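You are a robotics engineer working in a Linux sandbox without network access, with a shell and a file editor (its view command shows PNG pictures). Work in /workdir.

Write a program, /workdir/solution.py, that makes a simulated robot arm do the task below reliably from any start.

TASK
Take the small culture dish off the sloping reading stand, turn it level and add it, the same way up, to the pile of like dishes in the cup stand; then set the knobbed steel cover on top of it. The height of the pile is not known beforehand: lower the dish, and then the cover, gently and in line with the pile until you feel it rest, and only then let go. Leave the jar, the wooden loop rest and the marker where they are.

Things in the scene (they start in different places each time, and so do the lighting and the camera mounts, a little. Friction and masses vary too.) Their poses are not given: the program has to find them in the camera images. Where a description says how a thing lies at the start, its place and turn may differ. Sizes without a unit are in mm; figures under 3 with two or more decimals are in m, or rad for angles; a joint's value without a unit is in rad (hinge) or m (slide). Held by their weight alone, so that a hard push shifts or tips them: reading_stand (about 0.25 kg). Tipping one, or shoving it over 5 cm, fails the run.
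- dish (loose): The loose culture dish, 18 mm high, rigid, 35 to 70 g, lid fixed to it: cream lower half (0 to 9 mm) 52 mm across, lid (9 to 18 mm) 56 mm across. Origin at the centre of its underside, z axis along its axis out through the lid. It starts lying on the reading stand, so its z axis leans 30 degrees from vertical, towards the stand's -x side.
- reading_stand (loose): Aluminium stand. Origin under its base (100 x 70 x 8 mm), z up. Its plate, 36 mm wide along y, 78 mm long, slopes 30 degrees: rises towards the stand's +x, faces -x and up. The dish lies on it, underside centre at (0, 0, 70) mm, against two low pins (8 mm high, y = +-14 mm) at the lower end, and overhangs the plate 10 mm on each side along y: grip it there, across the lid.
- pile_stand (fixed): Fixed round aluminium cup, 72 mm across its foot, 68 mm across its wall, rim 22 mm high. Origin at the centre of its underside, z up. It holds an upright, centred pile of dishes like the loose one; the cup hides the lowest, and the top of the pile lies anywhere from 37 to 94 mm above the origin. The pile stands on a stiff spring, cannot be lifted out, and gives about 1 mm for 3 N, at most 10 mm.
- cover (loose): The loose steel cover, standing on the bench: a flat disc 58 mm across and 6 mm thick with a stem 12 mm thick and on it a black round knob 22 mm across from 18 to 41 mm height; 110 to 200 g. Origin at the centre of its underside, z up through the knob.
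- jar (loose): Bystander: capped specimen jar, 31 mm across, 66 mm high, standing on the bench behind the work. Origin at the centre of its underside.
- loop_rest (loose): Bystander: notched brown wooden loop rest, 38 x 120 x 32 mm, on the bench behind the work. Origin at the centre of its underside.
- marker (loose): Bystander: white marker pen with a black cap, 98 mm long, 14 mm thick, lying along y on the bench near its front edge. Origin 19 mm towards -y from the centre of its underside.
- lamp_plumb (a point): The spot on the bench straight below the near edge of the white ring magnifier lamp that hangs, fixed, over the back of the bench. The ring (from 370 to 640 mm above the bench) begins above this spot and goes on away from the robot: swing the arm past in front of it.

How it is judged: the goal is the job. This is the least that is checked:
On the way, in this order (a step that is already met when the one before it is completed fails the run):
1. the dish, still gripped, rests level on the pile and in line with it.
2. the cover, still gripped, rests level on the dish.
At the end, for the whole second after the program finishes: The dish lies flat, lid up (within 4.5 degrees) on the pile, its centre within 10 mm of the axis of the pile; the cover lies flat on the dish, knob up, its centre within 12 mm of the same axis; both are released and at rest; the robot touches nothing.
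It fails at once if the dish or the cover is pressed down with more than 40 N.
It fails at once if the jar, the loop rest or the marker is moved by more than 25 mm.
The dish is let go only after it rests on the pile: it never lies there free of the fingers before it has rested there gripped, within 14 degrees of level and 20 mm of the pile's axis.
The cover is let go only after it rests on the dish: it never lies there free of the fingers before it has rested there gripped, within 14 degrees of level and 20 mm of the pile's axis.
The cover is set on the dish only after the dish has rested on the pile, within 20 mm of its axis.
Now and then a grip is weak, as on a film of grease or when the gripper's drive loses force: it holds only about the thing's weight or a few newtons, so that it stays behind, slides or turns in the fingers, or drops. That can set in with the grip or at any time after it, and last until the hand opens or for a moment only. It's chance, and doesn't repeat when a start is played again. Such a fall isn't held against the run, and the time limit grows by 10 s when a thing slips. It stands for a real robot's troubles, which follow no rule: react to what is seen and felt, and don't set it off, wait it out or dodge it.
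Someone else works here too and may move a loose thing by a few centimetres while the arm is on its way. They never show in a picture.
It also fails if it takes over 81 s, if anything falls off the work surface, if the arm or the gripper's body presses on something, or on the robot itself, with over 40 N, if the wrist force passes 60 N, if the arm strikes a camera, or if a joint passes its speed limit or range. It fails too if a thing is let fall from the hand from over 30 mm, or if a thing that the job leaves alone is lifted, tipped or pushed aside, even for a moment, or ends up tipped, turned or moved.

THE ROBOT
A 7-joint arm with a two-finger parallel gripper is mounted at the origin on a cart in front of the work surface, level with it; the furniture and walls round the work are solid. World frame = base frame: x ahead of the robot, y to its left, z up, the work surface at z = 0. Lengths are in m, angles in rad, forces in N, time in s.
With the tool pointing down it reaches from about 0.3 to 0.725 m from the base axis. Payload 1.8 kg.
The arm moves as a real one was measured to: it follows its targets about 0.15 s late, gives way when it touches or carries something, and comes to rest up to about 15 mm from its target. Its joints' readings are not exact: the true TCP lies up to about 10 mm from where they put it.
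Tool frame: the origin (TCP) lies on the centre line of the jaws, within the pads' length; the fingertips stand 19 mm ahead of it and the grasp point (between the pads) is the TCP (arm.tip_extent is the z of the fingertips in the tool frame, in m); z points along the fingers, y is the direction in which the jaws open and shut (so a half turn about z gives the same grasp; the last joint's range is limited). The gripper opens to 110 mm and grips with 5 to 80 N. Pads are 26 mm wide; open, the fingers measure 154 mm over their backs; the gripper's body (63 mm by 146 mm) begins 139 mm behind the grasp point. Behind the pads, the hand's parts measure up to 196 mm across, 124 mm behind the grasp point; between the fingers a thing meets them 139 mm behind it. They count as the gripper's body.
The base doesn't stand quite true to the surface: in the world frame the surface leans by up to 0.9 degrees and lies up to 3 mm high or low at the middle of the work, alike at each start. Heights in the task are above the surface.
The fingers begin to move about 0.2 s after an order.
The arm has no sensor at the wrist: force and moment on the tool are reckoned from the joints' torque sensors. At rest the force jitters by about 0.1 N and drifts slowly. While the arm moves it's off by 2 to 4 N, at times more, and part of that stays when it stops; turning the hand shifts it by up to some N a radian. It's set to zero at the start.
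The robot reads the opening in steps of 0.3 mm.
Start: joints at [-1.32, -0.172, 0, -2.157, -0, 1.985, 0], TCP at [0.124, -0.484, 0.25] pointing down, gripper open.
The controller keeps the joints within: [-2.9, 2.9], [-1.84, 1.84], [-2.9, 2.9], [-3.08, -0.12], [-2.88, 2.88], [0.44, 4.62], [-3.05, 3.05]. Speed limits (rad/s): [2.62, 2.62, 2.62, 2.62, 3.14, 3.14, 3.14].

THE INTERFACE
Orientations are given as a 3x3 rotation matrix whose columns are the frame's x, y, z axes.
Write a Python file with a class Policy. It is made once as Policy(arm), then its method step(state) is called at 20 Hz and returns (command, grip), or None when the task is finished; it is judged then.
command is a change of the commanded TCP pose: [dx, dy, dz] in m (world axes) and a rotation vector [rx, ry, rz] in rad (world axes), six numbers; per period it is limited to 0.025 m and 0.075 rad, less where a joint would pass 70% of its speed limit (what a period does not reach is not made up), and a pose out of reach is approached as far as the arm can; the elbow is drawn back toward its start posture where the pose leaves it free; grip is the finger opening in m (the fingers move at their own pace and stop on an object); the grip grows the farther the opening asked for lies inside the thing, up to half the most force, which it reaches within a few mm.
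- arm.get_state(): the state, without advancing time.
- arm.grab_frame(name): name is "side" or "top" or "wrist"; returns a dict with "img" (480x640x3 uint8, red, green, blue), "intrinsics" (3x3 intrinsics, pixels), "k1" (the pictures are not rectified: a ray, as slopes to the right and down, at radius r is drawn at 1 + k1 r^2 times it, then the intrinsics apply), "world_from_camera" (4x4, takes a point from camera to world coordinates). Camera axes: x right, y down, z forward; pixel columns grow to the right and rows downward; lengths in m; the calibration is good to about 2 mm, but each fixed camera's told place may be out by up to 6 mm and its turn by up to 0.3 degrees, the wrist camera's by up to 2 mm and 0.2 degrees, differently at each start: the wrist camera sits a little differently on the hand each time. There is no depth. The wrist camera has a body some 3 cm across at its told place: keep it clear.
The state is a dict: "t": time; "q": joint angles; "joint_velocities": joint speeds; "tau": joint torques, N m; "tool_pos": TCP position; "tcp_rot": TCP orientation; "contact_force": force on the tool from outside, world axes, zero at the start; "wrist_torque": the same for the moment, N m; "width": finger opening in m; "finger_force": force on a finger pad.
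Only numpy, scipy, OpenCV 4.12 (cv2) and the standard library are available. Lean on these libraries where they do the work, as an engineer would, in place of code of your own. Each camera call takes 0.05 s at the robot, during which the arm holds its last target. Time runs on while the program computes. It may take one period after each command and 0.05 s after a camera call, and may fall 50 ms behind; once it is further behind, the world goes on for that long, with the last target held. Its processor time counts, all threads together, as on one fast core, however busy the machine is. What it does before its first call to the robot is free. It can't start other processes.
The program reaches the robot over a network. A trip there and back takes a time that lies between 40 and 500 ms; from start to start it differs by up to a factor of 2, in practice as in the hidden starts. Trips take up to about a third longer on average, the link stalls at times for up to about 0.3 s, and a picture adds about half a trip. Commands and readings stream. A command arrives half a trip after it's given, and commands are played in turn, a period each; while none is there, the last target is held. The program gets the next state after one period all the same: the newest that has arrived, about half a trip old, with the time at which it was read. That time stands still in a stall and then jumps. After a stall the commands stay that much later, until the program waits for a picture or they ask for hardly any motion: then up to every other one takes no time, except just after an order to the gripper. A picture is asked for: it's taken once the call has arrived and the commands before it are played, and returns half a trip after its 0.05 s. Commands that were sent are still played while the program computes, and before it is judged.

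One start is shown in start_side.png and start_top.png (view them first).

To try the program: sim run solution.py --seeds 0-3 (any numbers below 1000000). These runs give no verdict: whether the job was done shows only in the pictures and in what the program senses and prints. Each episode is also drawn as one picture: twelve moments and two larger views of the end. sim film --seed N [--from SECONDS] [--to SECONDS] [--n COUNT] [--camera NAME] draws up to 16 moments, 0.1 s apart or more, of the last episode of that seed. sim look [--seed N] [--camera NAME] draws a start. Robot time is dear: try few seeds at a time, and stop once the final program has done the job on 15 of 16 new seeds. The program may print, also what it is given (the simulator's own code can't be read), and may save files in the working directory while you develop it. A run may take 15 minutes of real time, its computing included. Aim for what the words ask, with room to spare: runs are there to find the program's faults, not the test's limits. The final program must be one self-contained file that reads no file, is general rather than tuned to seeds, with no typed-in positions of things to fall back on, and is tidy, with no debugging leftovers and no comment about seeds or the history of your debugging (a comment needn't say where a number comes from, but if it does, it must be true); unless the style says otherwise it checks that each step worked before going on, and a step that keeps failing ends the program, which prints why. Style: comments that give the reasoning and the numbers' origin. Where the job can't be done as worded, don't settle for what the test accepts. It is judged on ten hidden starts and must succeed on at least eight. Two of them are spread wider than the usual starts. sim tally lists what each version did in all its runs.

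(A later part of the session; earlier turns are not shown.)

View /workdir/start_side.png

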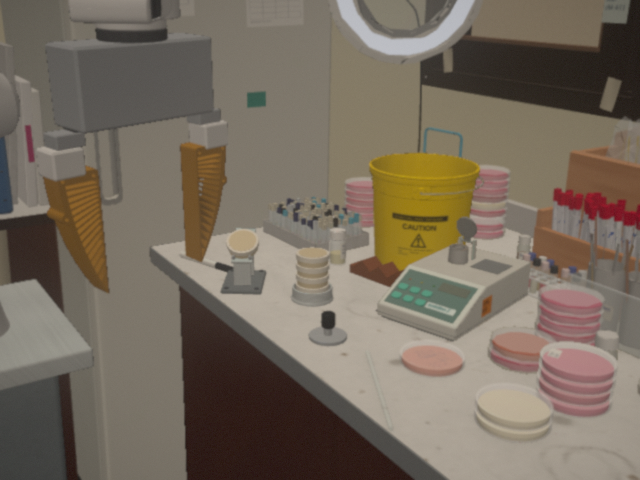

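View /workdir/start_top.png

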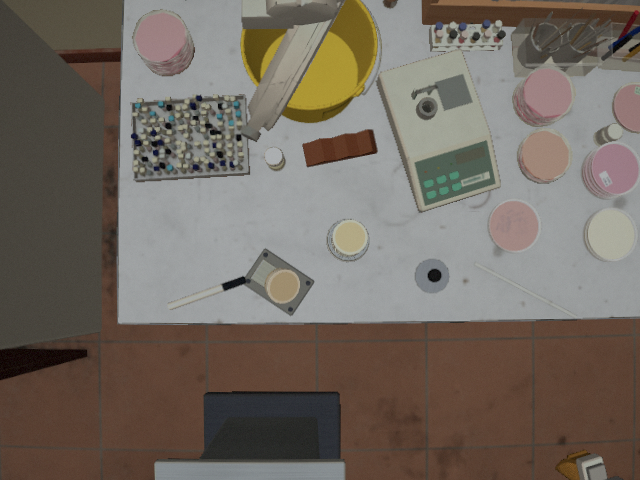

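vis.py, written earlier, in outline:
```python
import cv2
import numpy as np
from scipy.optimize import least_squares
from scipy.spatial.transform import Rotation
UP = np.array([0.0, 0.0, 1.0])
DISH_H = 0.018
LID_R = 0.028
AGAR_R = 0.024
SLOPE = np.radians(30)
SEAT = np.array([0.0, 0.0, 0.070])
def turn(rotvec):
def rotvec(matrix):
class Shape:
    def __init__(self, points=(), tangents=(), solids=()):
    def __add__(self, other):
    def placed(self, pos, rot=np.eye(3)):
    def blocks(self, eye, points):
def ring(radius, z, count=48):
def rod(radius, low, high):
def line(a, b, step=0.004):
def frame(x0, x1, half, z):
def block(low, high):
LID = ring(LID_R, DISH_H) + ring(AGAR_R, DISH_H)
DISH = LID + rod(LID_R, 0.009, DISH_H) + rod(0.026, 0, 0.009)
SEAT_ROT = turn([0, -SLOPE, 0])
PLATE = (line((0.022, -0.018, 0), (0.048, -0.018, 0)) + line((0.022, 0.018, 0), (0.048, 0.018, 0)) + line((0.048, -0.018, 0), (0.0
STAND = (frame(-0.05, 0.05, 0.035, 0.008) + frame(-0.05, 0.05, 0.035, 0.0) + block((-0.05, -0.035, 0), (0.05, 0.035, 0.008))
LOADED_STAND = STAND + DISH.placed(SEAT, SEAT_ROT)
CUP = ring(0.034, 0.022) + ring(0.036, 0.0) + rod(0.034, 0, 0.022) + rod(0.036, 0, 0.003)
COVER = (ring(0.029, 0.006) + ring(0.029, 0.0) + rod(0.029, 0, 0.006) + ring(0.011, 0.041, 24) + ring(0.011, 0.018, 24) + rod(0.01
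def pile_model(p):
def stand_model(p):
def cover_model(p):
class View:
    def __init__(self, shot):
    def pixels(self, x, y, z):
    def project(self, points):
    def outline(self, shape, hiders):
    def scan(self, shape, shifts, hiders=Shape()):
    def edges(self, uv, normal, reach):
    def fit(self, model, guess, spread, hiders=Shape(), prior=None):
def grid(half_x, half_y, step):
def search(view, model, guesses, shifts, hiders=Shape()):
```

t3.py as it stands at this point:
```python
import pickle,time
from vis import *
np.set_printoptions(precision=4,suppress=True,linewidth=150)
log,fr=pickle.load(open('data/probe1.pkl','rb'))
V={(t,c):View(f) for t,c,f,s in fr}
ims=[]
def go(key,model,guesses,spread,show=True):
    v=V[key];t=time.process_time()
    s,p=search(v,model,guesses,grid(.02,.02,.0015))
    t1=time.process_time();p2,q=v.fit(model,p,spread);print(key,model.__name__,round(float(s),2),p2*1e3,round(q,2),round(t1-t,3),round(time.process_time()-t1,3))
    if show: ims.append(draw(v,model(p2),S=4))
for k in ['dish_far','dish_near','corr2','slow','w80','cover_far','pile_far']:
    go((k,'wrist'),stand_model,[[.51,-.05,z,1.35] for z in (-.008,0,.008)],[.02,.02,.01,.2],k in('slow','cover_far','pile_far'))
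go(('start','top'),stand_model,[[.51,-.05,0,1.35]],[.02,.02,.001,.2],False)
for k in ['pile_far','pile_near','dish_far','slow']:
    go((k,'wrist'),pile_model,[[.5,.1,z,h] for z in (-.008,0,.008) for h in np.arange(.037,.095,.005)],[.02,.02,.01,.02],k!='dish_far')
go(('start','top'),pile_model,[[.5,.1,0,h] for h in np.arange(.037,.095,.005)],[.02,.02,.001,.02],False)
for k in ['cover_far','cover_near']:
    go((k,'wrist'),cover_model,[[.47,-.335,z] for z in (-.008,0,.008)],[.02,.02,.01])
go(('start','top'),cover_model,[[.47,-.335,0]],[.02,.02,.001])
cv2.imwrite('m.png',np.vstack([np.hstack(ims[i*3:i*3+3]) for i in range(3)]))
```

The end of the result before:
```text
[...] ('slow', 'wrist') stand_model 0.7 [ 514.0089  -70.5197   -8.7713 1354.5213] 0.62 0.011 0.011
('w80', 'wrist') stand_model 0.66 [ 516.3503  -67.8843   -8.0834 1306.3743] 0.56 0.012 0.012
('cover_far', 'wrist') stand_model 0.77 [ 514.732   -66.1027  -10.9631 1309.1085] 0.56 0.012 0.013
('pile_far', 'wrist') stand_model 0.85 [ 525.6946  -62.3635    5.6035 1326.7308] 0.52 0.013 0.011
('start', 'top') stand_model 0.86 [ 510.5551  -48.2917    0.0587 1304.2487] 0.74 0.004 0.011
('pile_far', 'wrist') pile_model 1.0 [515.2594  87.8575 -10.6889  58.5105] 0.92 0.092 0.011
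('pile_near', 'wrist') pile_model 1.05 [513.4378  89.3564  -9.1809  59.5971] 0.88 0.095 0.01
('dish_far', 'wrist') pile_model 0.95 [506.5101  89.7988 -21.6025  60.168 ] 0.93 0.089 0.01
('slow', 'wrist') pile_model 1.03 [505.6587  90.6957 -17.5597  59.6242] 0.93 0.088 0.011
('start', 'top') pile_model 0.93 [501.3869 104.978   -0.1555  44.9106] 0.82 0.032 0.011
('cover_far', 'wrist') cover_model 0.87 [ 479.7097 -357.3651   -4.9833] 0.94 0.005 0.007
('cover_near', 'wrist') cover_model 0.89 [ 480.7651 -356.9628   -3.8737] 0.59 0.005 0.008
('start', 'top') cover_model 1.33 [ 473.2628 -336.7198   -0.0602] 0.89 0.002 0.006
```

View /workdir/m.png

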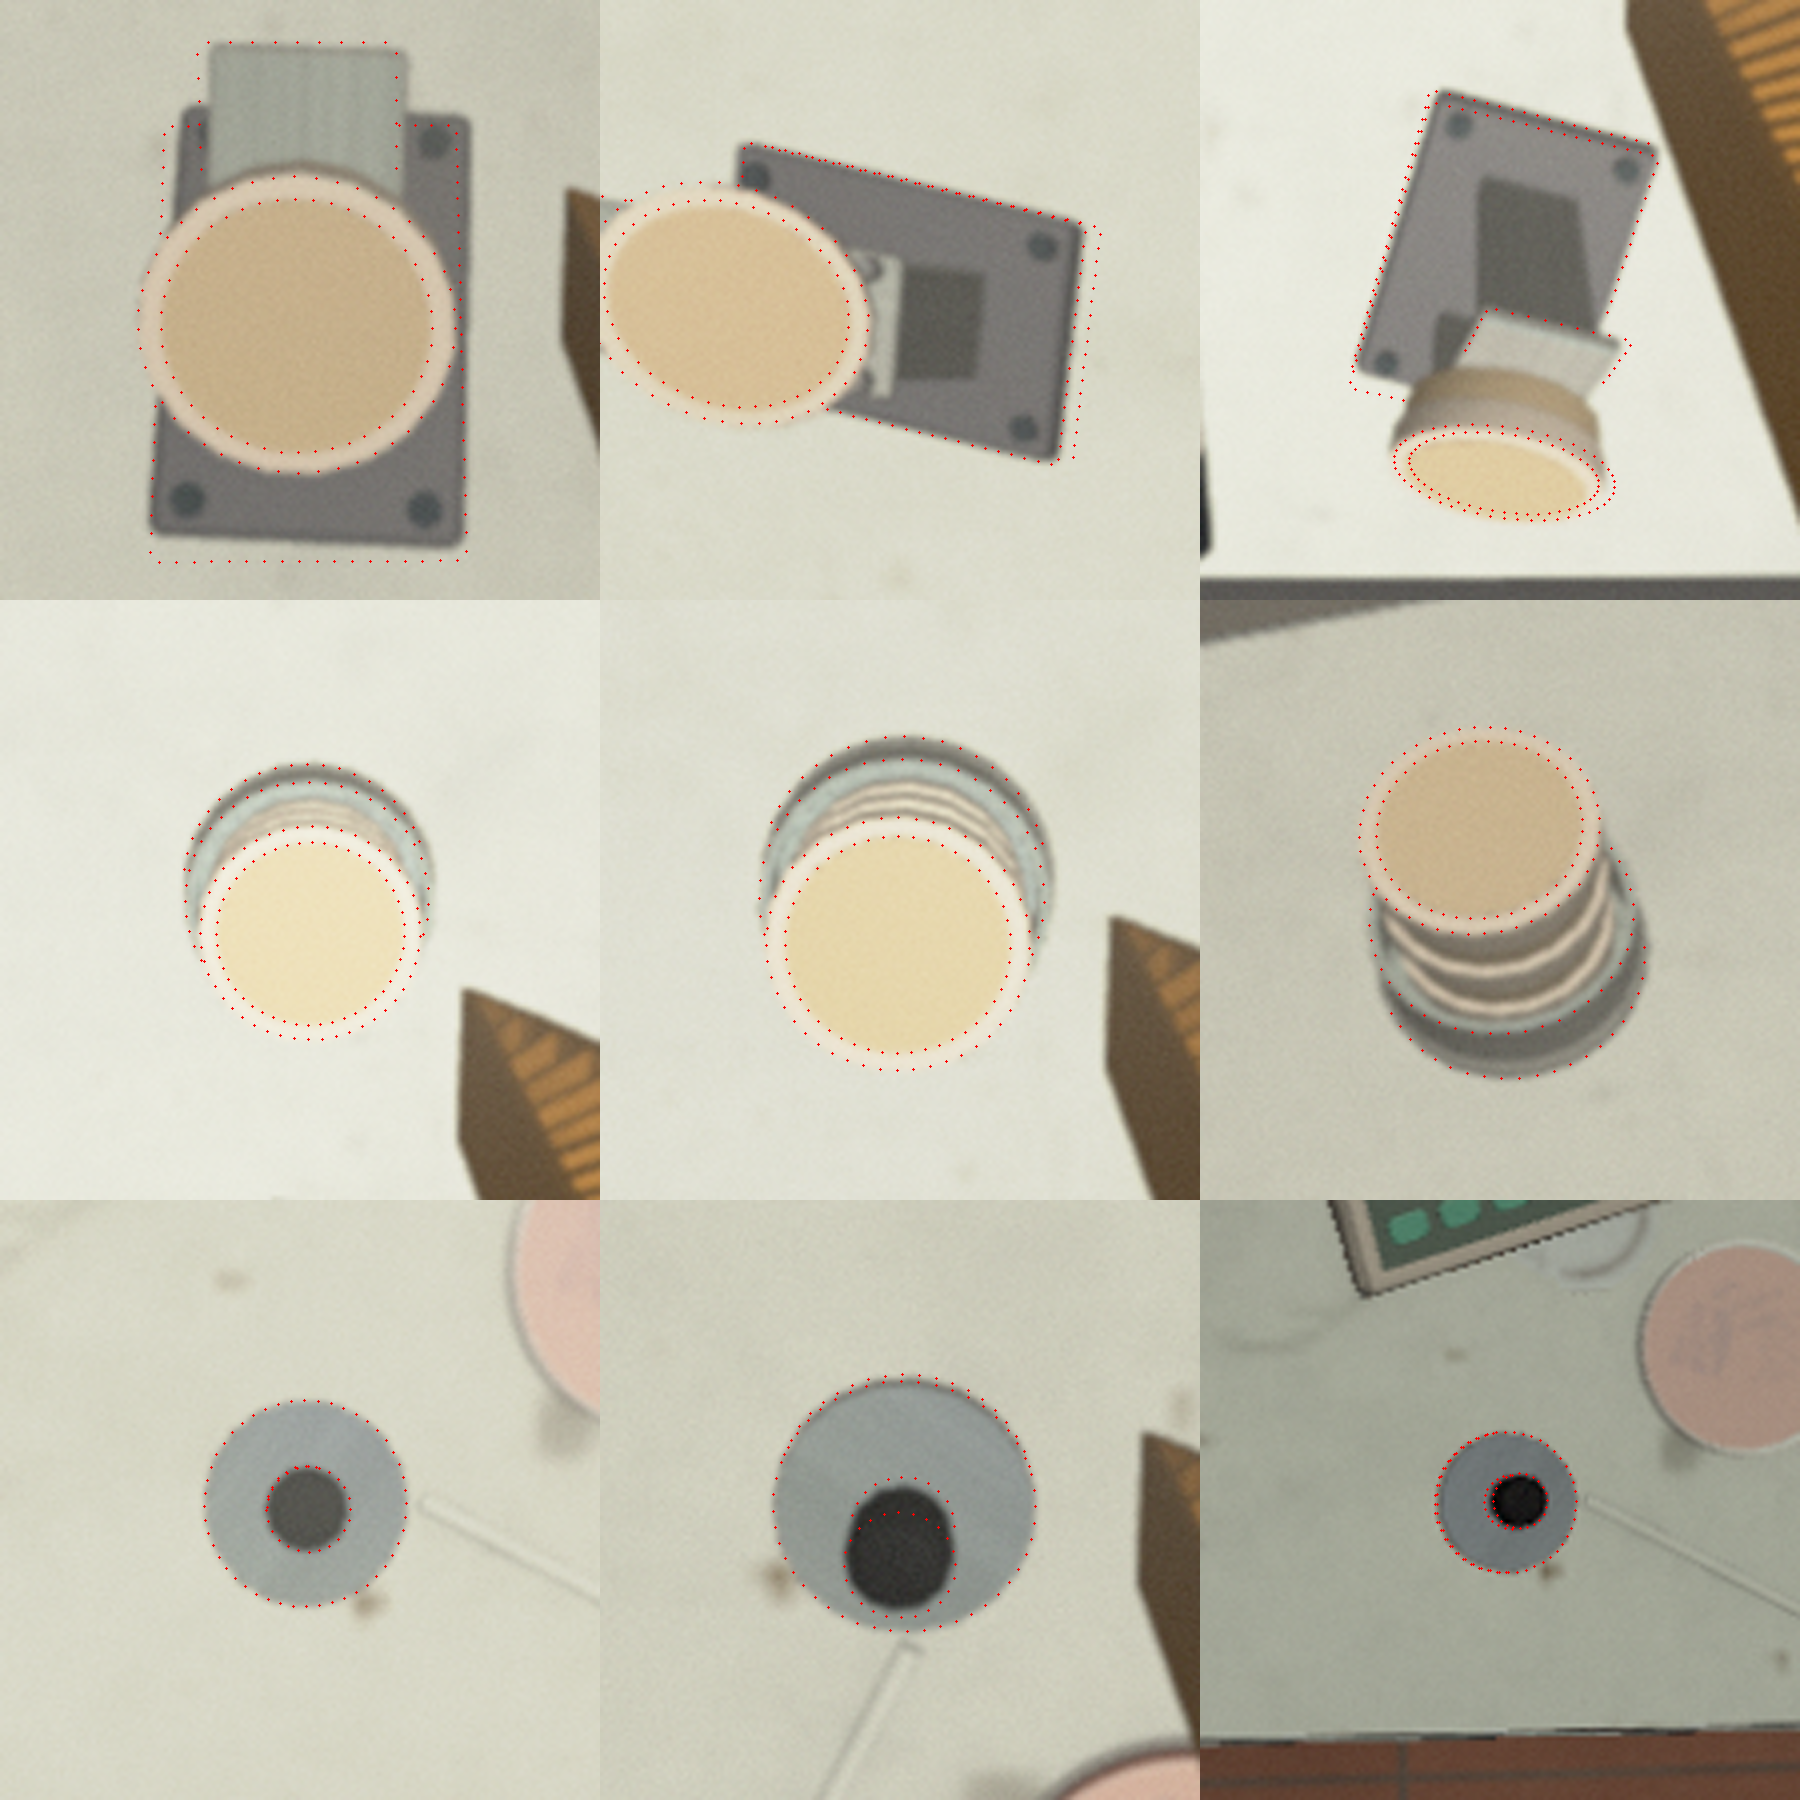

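```bash
cd /workdir; cat > t3.py <<'E'
import pickle,time
from vis import *
np.set_printoptions(precision=1,suppress=True,linewidth=150)
log,fr=pickle.load(open('data/probe1.pkl','rb'))
V={(t,c):View(f) for t,c,f,s in fr}; S={(t,c):s for t,c,f,s in fr}
ims=[]
def go(key,model,guesses,spread,show=True):
    v=V[key];t=time.process_time()
    s,p=search(v,model,guesses,grid(.035,.035,.0015))
    t1=time.process_time();p2,q=v.fit(model,p,spread);p2,q=v.fit(model,p2,spread,prior=p);print(key,model.__name__,round(float(s),2),p2*1e3,round(q,2),round(t1-t,3),round(time.process_time()-t1,3))
    if show: ims.append(draw(v,model(p2),S=4))
def stand(p):
    lid=SEAT+SEAT_ROT@UP*.018
    sh=STAND+(ring(LID_R,.018)+ring(p[6],.018)+rod(LID_R,0.009,.018)).placed(SEAT+SEAT_ROT@[p[7],0,0],SEAT_ROT)
    return sh.placed(-lid).placed(p[:3],turn([p[4],p[5],0])@turn(UP*p[3]))
def pile(p):
    return pile_model(np.r_[0,0,-p[3],p[3]]).placed(p[:3],turn([p[4],p[5],0]))
def cover(p):
    return (ring(0.029, 0.006) + ring(0.029, 0.0) + rod(0.029, 0, 0.006) + ring(p[3], 0.038, 24) + ring(p[3], 0.021, 24) + rod(p[3], 0.021, 0.038)).placed(p[:3],turn([p[4],p[5],0]))
for k in ['dish_far','dish_near','corr2','slow','w80','cover_far','pile_far','pile_near']:
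    go((k,'wrist'),stand,[[.51,-.07,.08+z,1.31,0,0,.024,0] for z in (-.008,0,.008)],[.02,.02,.01,.2,.03,.03,.001,.0001],k in('slow','cover_far','pile_far'))
go(('start','top'),stand,[[.51,-.05,.0856,1.35,0,0,.024,0]],[.02,.02,.001,.2,.003,.003,.001,.0001],False)
for k in ['pile_far','pile_near','dish_far','dish_near','slow']:
    go((k,'wrist'),pile,[[.5,.1,z+h,h,0,0] for z in (-.008,0,.008) for h in np.arange(.037,.095,.01)],[.02,.02,.01,.02,.03,.03],k in('pile_near','slow'))
for k in ['cover_far','cover_near']:
    go((k,'wrist'),cover,[[.47,-.335,z,.011,0,0] for z in (-.008,0,.008)],[.02,.02,.01,.001,.03,.03])
ims.append(cv2.resize(V['start','side'].img[280:340,330:390,::-1].copy(),None,fx=10,fy=10,interpolation=cv2.INTER_CUBIC))
v=V['pile_near','wrist'];s=S['pile_near','wrist'];w=s['width']/2
f=Shape()
for sg in (-1,1):
    f=f+line((-.013,sg*w,.019),(.013,sg*w,.019),.002)+line((.013,sg*w,.019),(.013,sg*w,-.06),.002)+line((-.013,sg*w,.019),(-.013,sg*w,-.06),.002)
f=f.placed(s['tool_pos'],s['tcp_rot'])
im=cv2.resize(v.img[230:400,120:460,::-1].copy(),None,fx=5,fy=5,interpolation=cv2.INTER_CUBIC)
for q in v.project(f.points): cv2.circle(im, tuple(np.round((q - [120,230] + .5) * 5 - .5).astype(int).tolist()), 1, (255, 0, 0), -1)
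cv2.imwrite('m2.png',im)
ims.append(ims[-1])
cv2.imwrite('m.png',np.vstack([np.hstack(ims[i*3:i*3+3]) for i in range(3)]))
E
OMP_NUM_THREADS=1 python3 t3.py
```

View /workdir/m.png

View /workdir/m2.png

```text
('dish_far', 'wrist') stand 0.83 [ 512.2  -81.7   78.2 1305.5   46.7  -24.6   23.8   -0. ] 0.89 0.061 0.047
('dish_near', 'wrist') stand 0.82 [ 512.   -80.    77.7 1306.4  -11.9  -11.3   23.8    0. ] 0.71 0.033 0.044
('corr2', 'wrist') stand 0.82 [ 512.   -79.8   76.7 1306.5  -18.4   -9.9   23.8    0. ] 0.73 0.033 0.046
('slow', 'wrist') stand 0.83 [ 511.9  -79.4   78.  1307.8  -12.2  -11.5   23.8    0. ] 0.77 0.033 0.044
('w80', 'wrist') stand 0.83 [ 511.9  -80.    76.6 1305.4  -13.   -10.4   23.8    0. ] 0.71 0.032 0.044
('cover_far', 'wrist') stand 0.86 [ 511.1  -75.7   75.2 1309.3   15.1  -19.5   23.7   -0. ] 0.74 0.077 0.043
('pile_far', 'wrist') stand 0.86 [ 521.9  -71.7   91.2 1319.2   18.7  -28.9   27.8   -0. ] 0.73 0.04 0.046
('pile_near', 'wrist') stand 0.62 [ 521.2  -75.1   83.  1321.2   39.9  -26.3   24.    -0. ] 0.55 0.069 0.047
('start', 'top') stand 0.87 [ 508.2  -57.6   85.7 1304.4    9.2    0.5   23.6   -0. ] 0.78 0.02 0.046
('pile_far', 'wrist') pile 0.99 [515.2  87.8  47.6  60.9  -3.3 -16.5] 0.94 0.141 0.031
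('pile_near', 'wrist') pile 1.05 [513.3  89.4  50.4  60.   -2.1 -23.7] 0.93 0.142 0.029
('dish_far', 'wrist') pile 0.95 [506.4  89.9  38.5  60.3   0.7  -6.1] 0.93 0.144 0.028
('dish_near', 'wrist') pile 0.94 [505.8  90.4  41.1  60.   -1.4  -6.1] 0.94 0.146 0.031
('slow', 'wrist') pile 1.03 [505.6  90.3  42.6  59.1  -5.6  -7.4] 0.93 0.145 0.029
('cover_far', 'wrist') cover 1.3 [ 479.8 -357.4   -4.4   10.6  -10.6   -3.2] 1.0 0.016 0.036
('cover_near', 'wrist') cover 1.08 [ 480.8 -357.2   -4.    10.3    6.1  -12.9] 0.76 0.017 0.037
```

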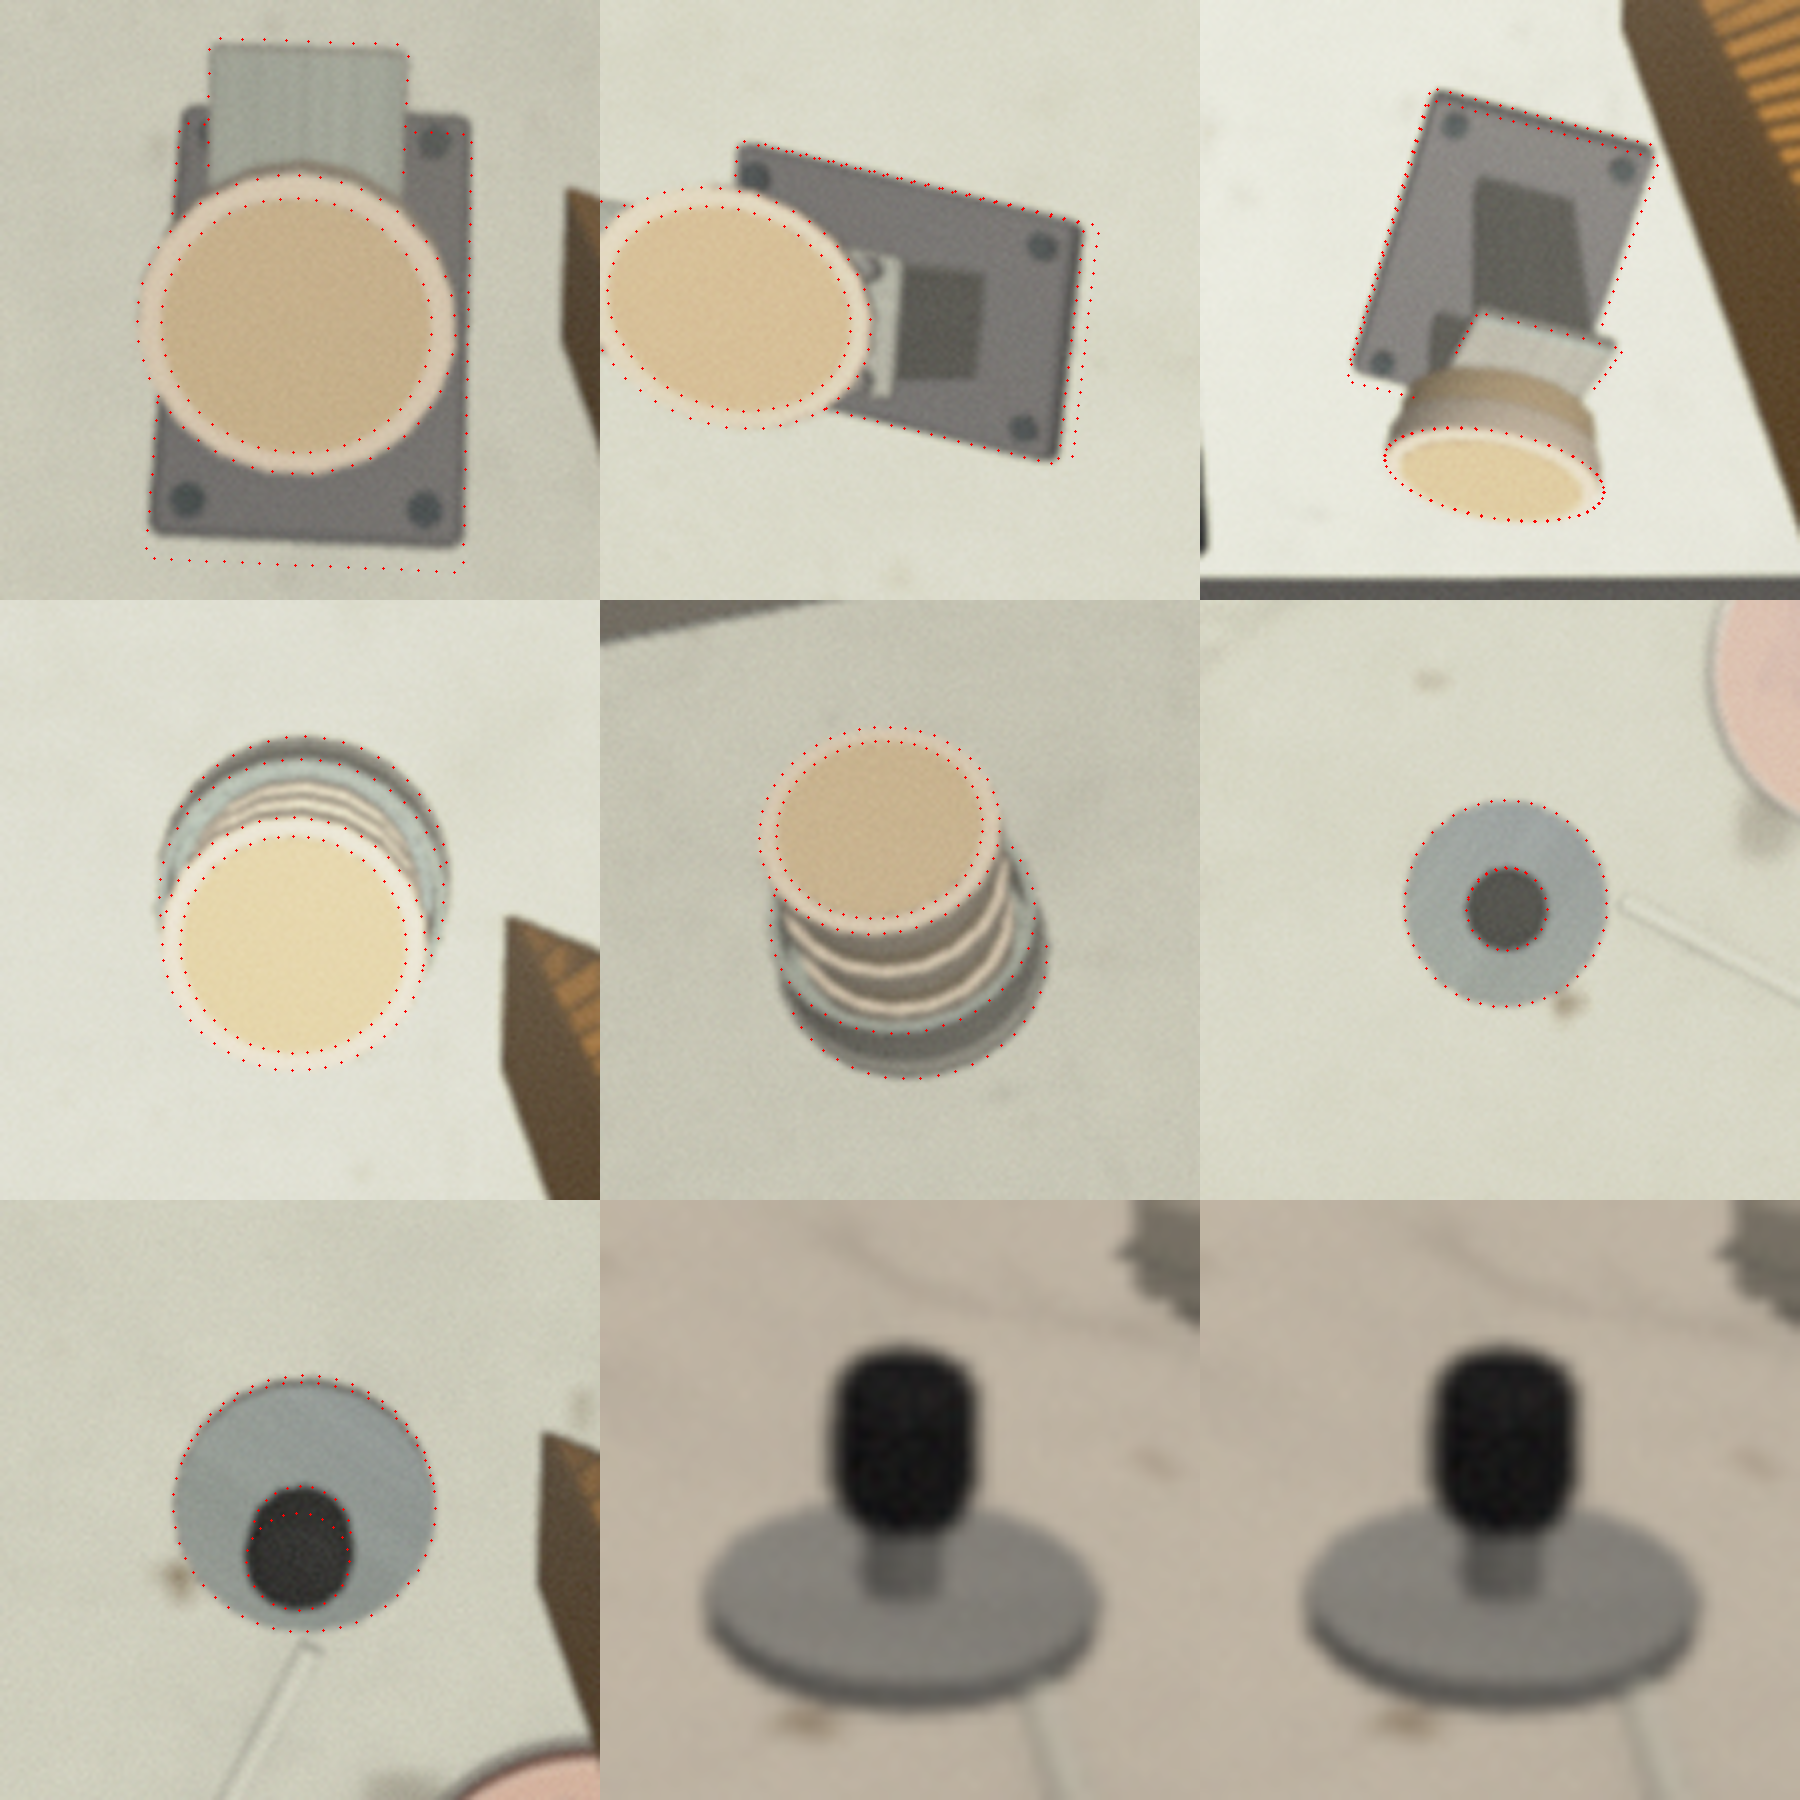

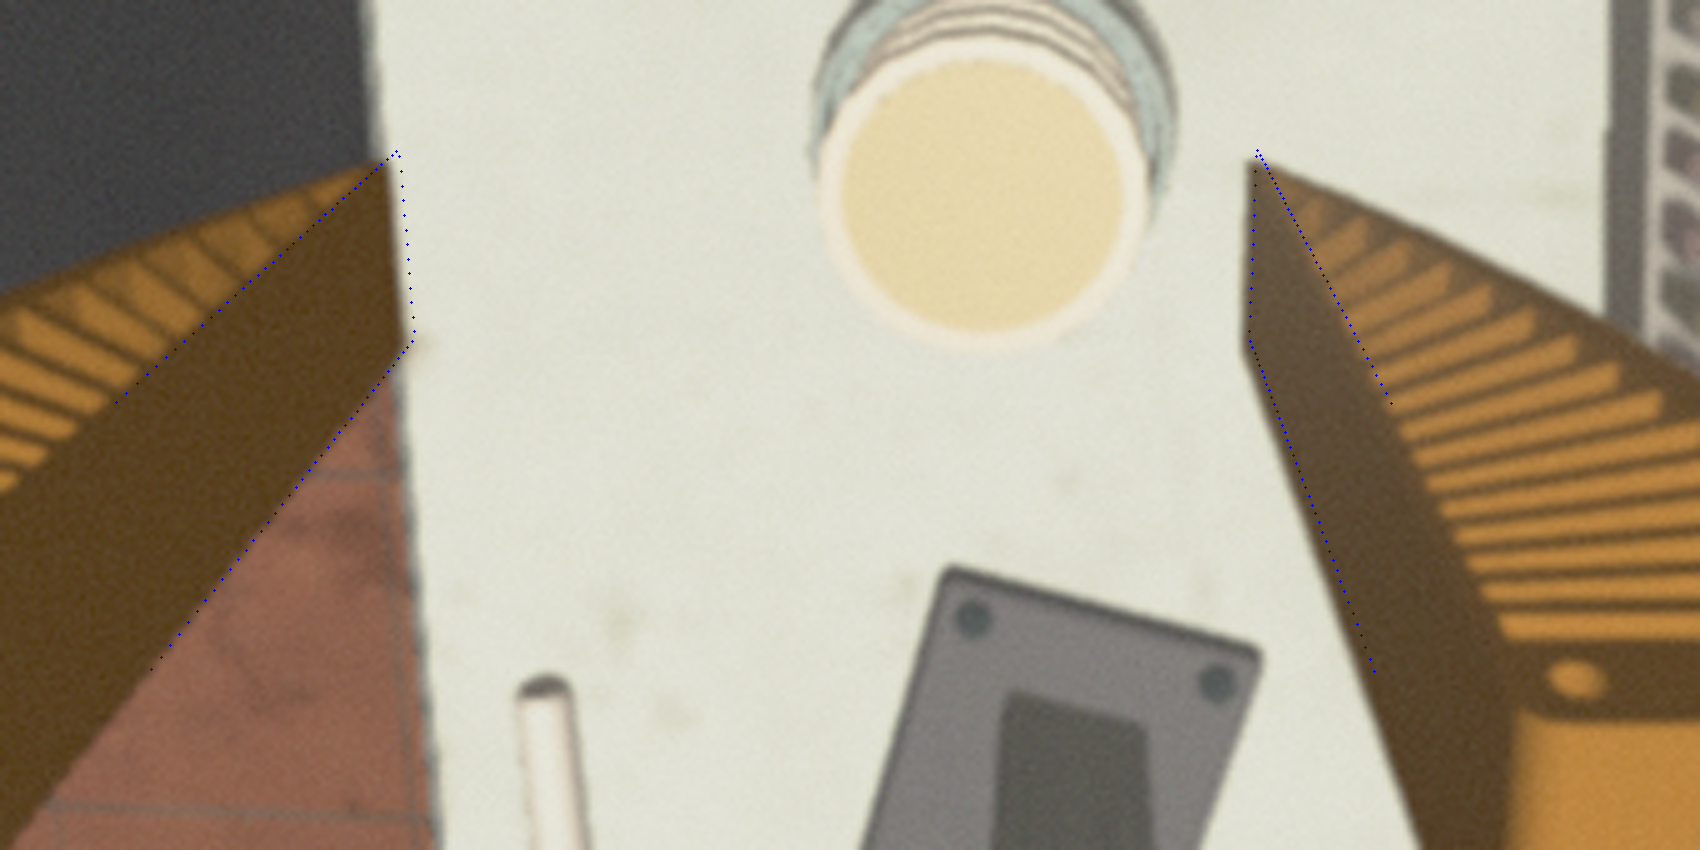

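```bash
cd /workdir; cat > t4.py <<'E'
exec(open('t3.py').read().split('def stand')[0])
def stand(p):
    lid=SEAT+SEAT_ROT@UP*.018
    base=(frame(-0.05, 0.05, 0.035, 0.008) + frame(-0.05, 0.05, 0.035, 0.0) + block((-0.05, -0.035, 0), (0.05, 0.035, 0.008))).placed(np.array([p[6],0,0]))
    sh=base+PLATE.placed(SEAT+SEAT_ROT@[p[7],0,0],SEAT_ROT)+(ring(LID_R,.018)+ring(.0238,.018)+rod(LID_R,0.009,.018)).placed(SEAT,SEAT_ROT)
    return sh.placed(-lid).placed(p[:3],turn([p[4],p[5],0])@turn(UP*p[3]))
for k in ['dish_far','dish_near','corr2','slow','w80','cover_far','pile_far']:
    go((k,'wrist'),stand,[[.51,-.07,.08+z,1.31,0,0,.005,0] for z in (-.008,0,.008)],[.02,.02,.01,.2,.03,.03,.003,.003],k in('slow','cover_far','pile_far'))
for k in ['start']:
    go((k,'top'),stand,[[.51,-.05,.0856,1.31,0,0,.005,0]],[.02,.02,.001,.2,.001,.001,.003,.003],True)
    go((k,'side'),stand,[[.51,-.05,.0856,1.31,0,0,.005,0]],[.02,.02,.001,.2,.001,.001,.003,.003],True)
ims.append(ims[-1])
cv2.imwrite('m.png',np.vstack([np.hstack(ims[i*3:i*3+3]) for i in range(2)]))
E
OMP_NUM_THREADS=1 python3 t4.py
```

View /workdir/m.png

```text
('dish_far', 'wrist') stand 1.06 [ 512.2  -81.3   76.3 1305.2   -3.4  -12.     3.7   -0.9] 0.95 0.129 0.073
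('dish_near', 'wrist') stand 1.11 [ 512.   -80.    77.9 1306.8   -9.2  -12.1    4.5   -0.8] 0.94 0.034 0.074
('corr2', 'wrist') stand 1.11 [ 512.   -79.9   77.6 1306.1   -9.9  -11.8    4.5   -0.8] 0.95 0.034 0.072
('slow', 'wrist') stand 1.06 [ 511.9  -79.4   78.2 1307.8  -15.6  -10.6    5.    -0.7] 0.95 0.033 0.072
('w80', 'wrist') stand 1.06 [ 511.9  -80.1   77.1 1305.9   -7.7  -11.7    4.3   -0.7] 0.95 0.034 0.071
('cover_far', 'wrist') stand 0.9 [ 511.1  -76.1   75.8 1314.7  -46.4   -3.2    8.1   -0. ] 0.83 0.221 0.075
('pile_far', 'wrist') stand 0.96 [ 521.6  -81.    80.4 1317.3   19.1  -23.8    4.5    5.2] 0.77 0.045 0.072
('start', 'top') stand 1.1 [ 506.7  -62.4   85.6 1305.     0.1    0.1    5.9   -2.6] 0.89 0.118 0.072
('start', 'side') stand 0.74 [ 506.4  -83.5   85.8 1291.7   -0.    -0.    10.5   -3.7] 0.59 0.016 0.072
```

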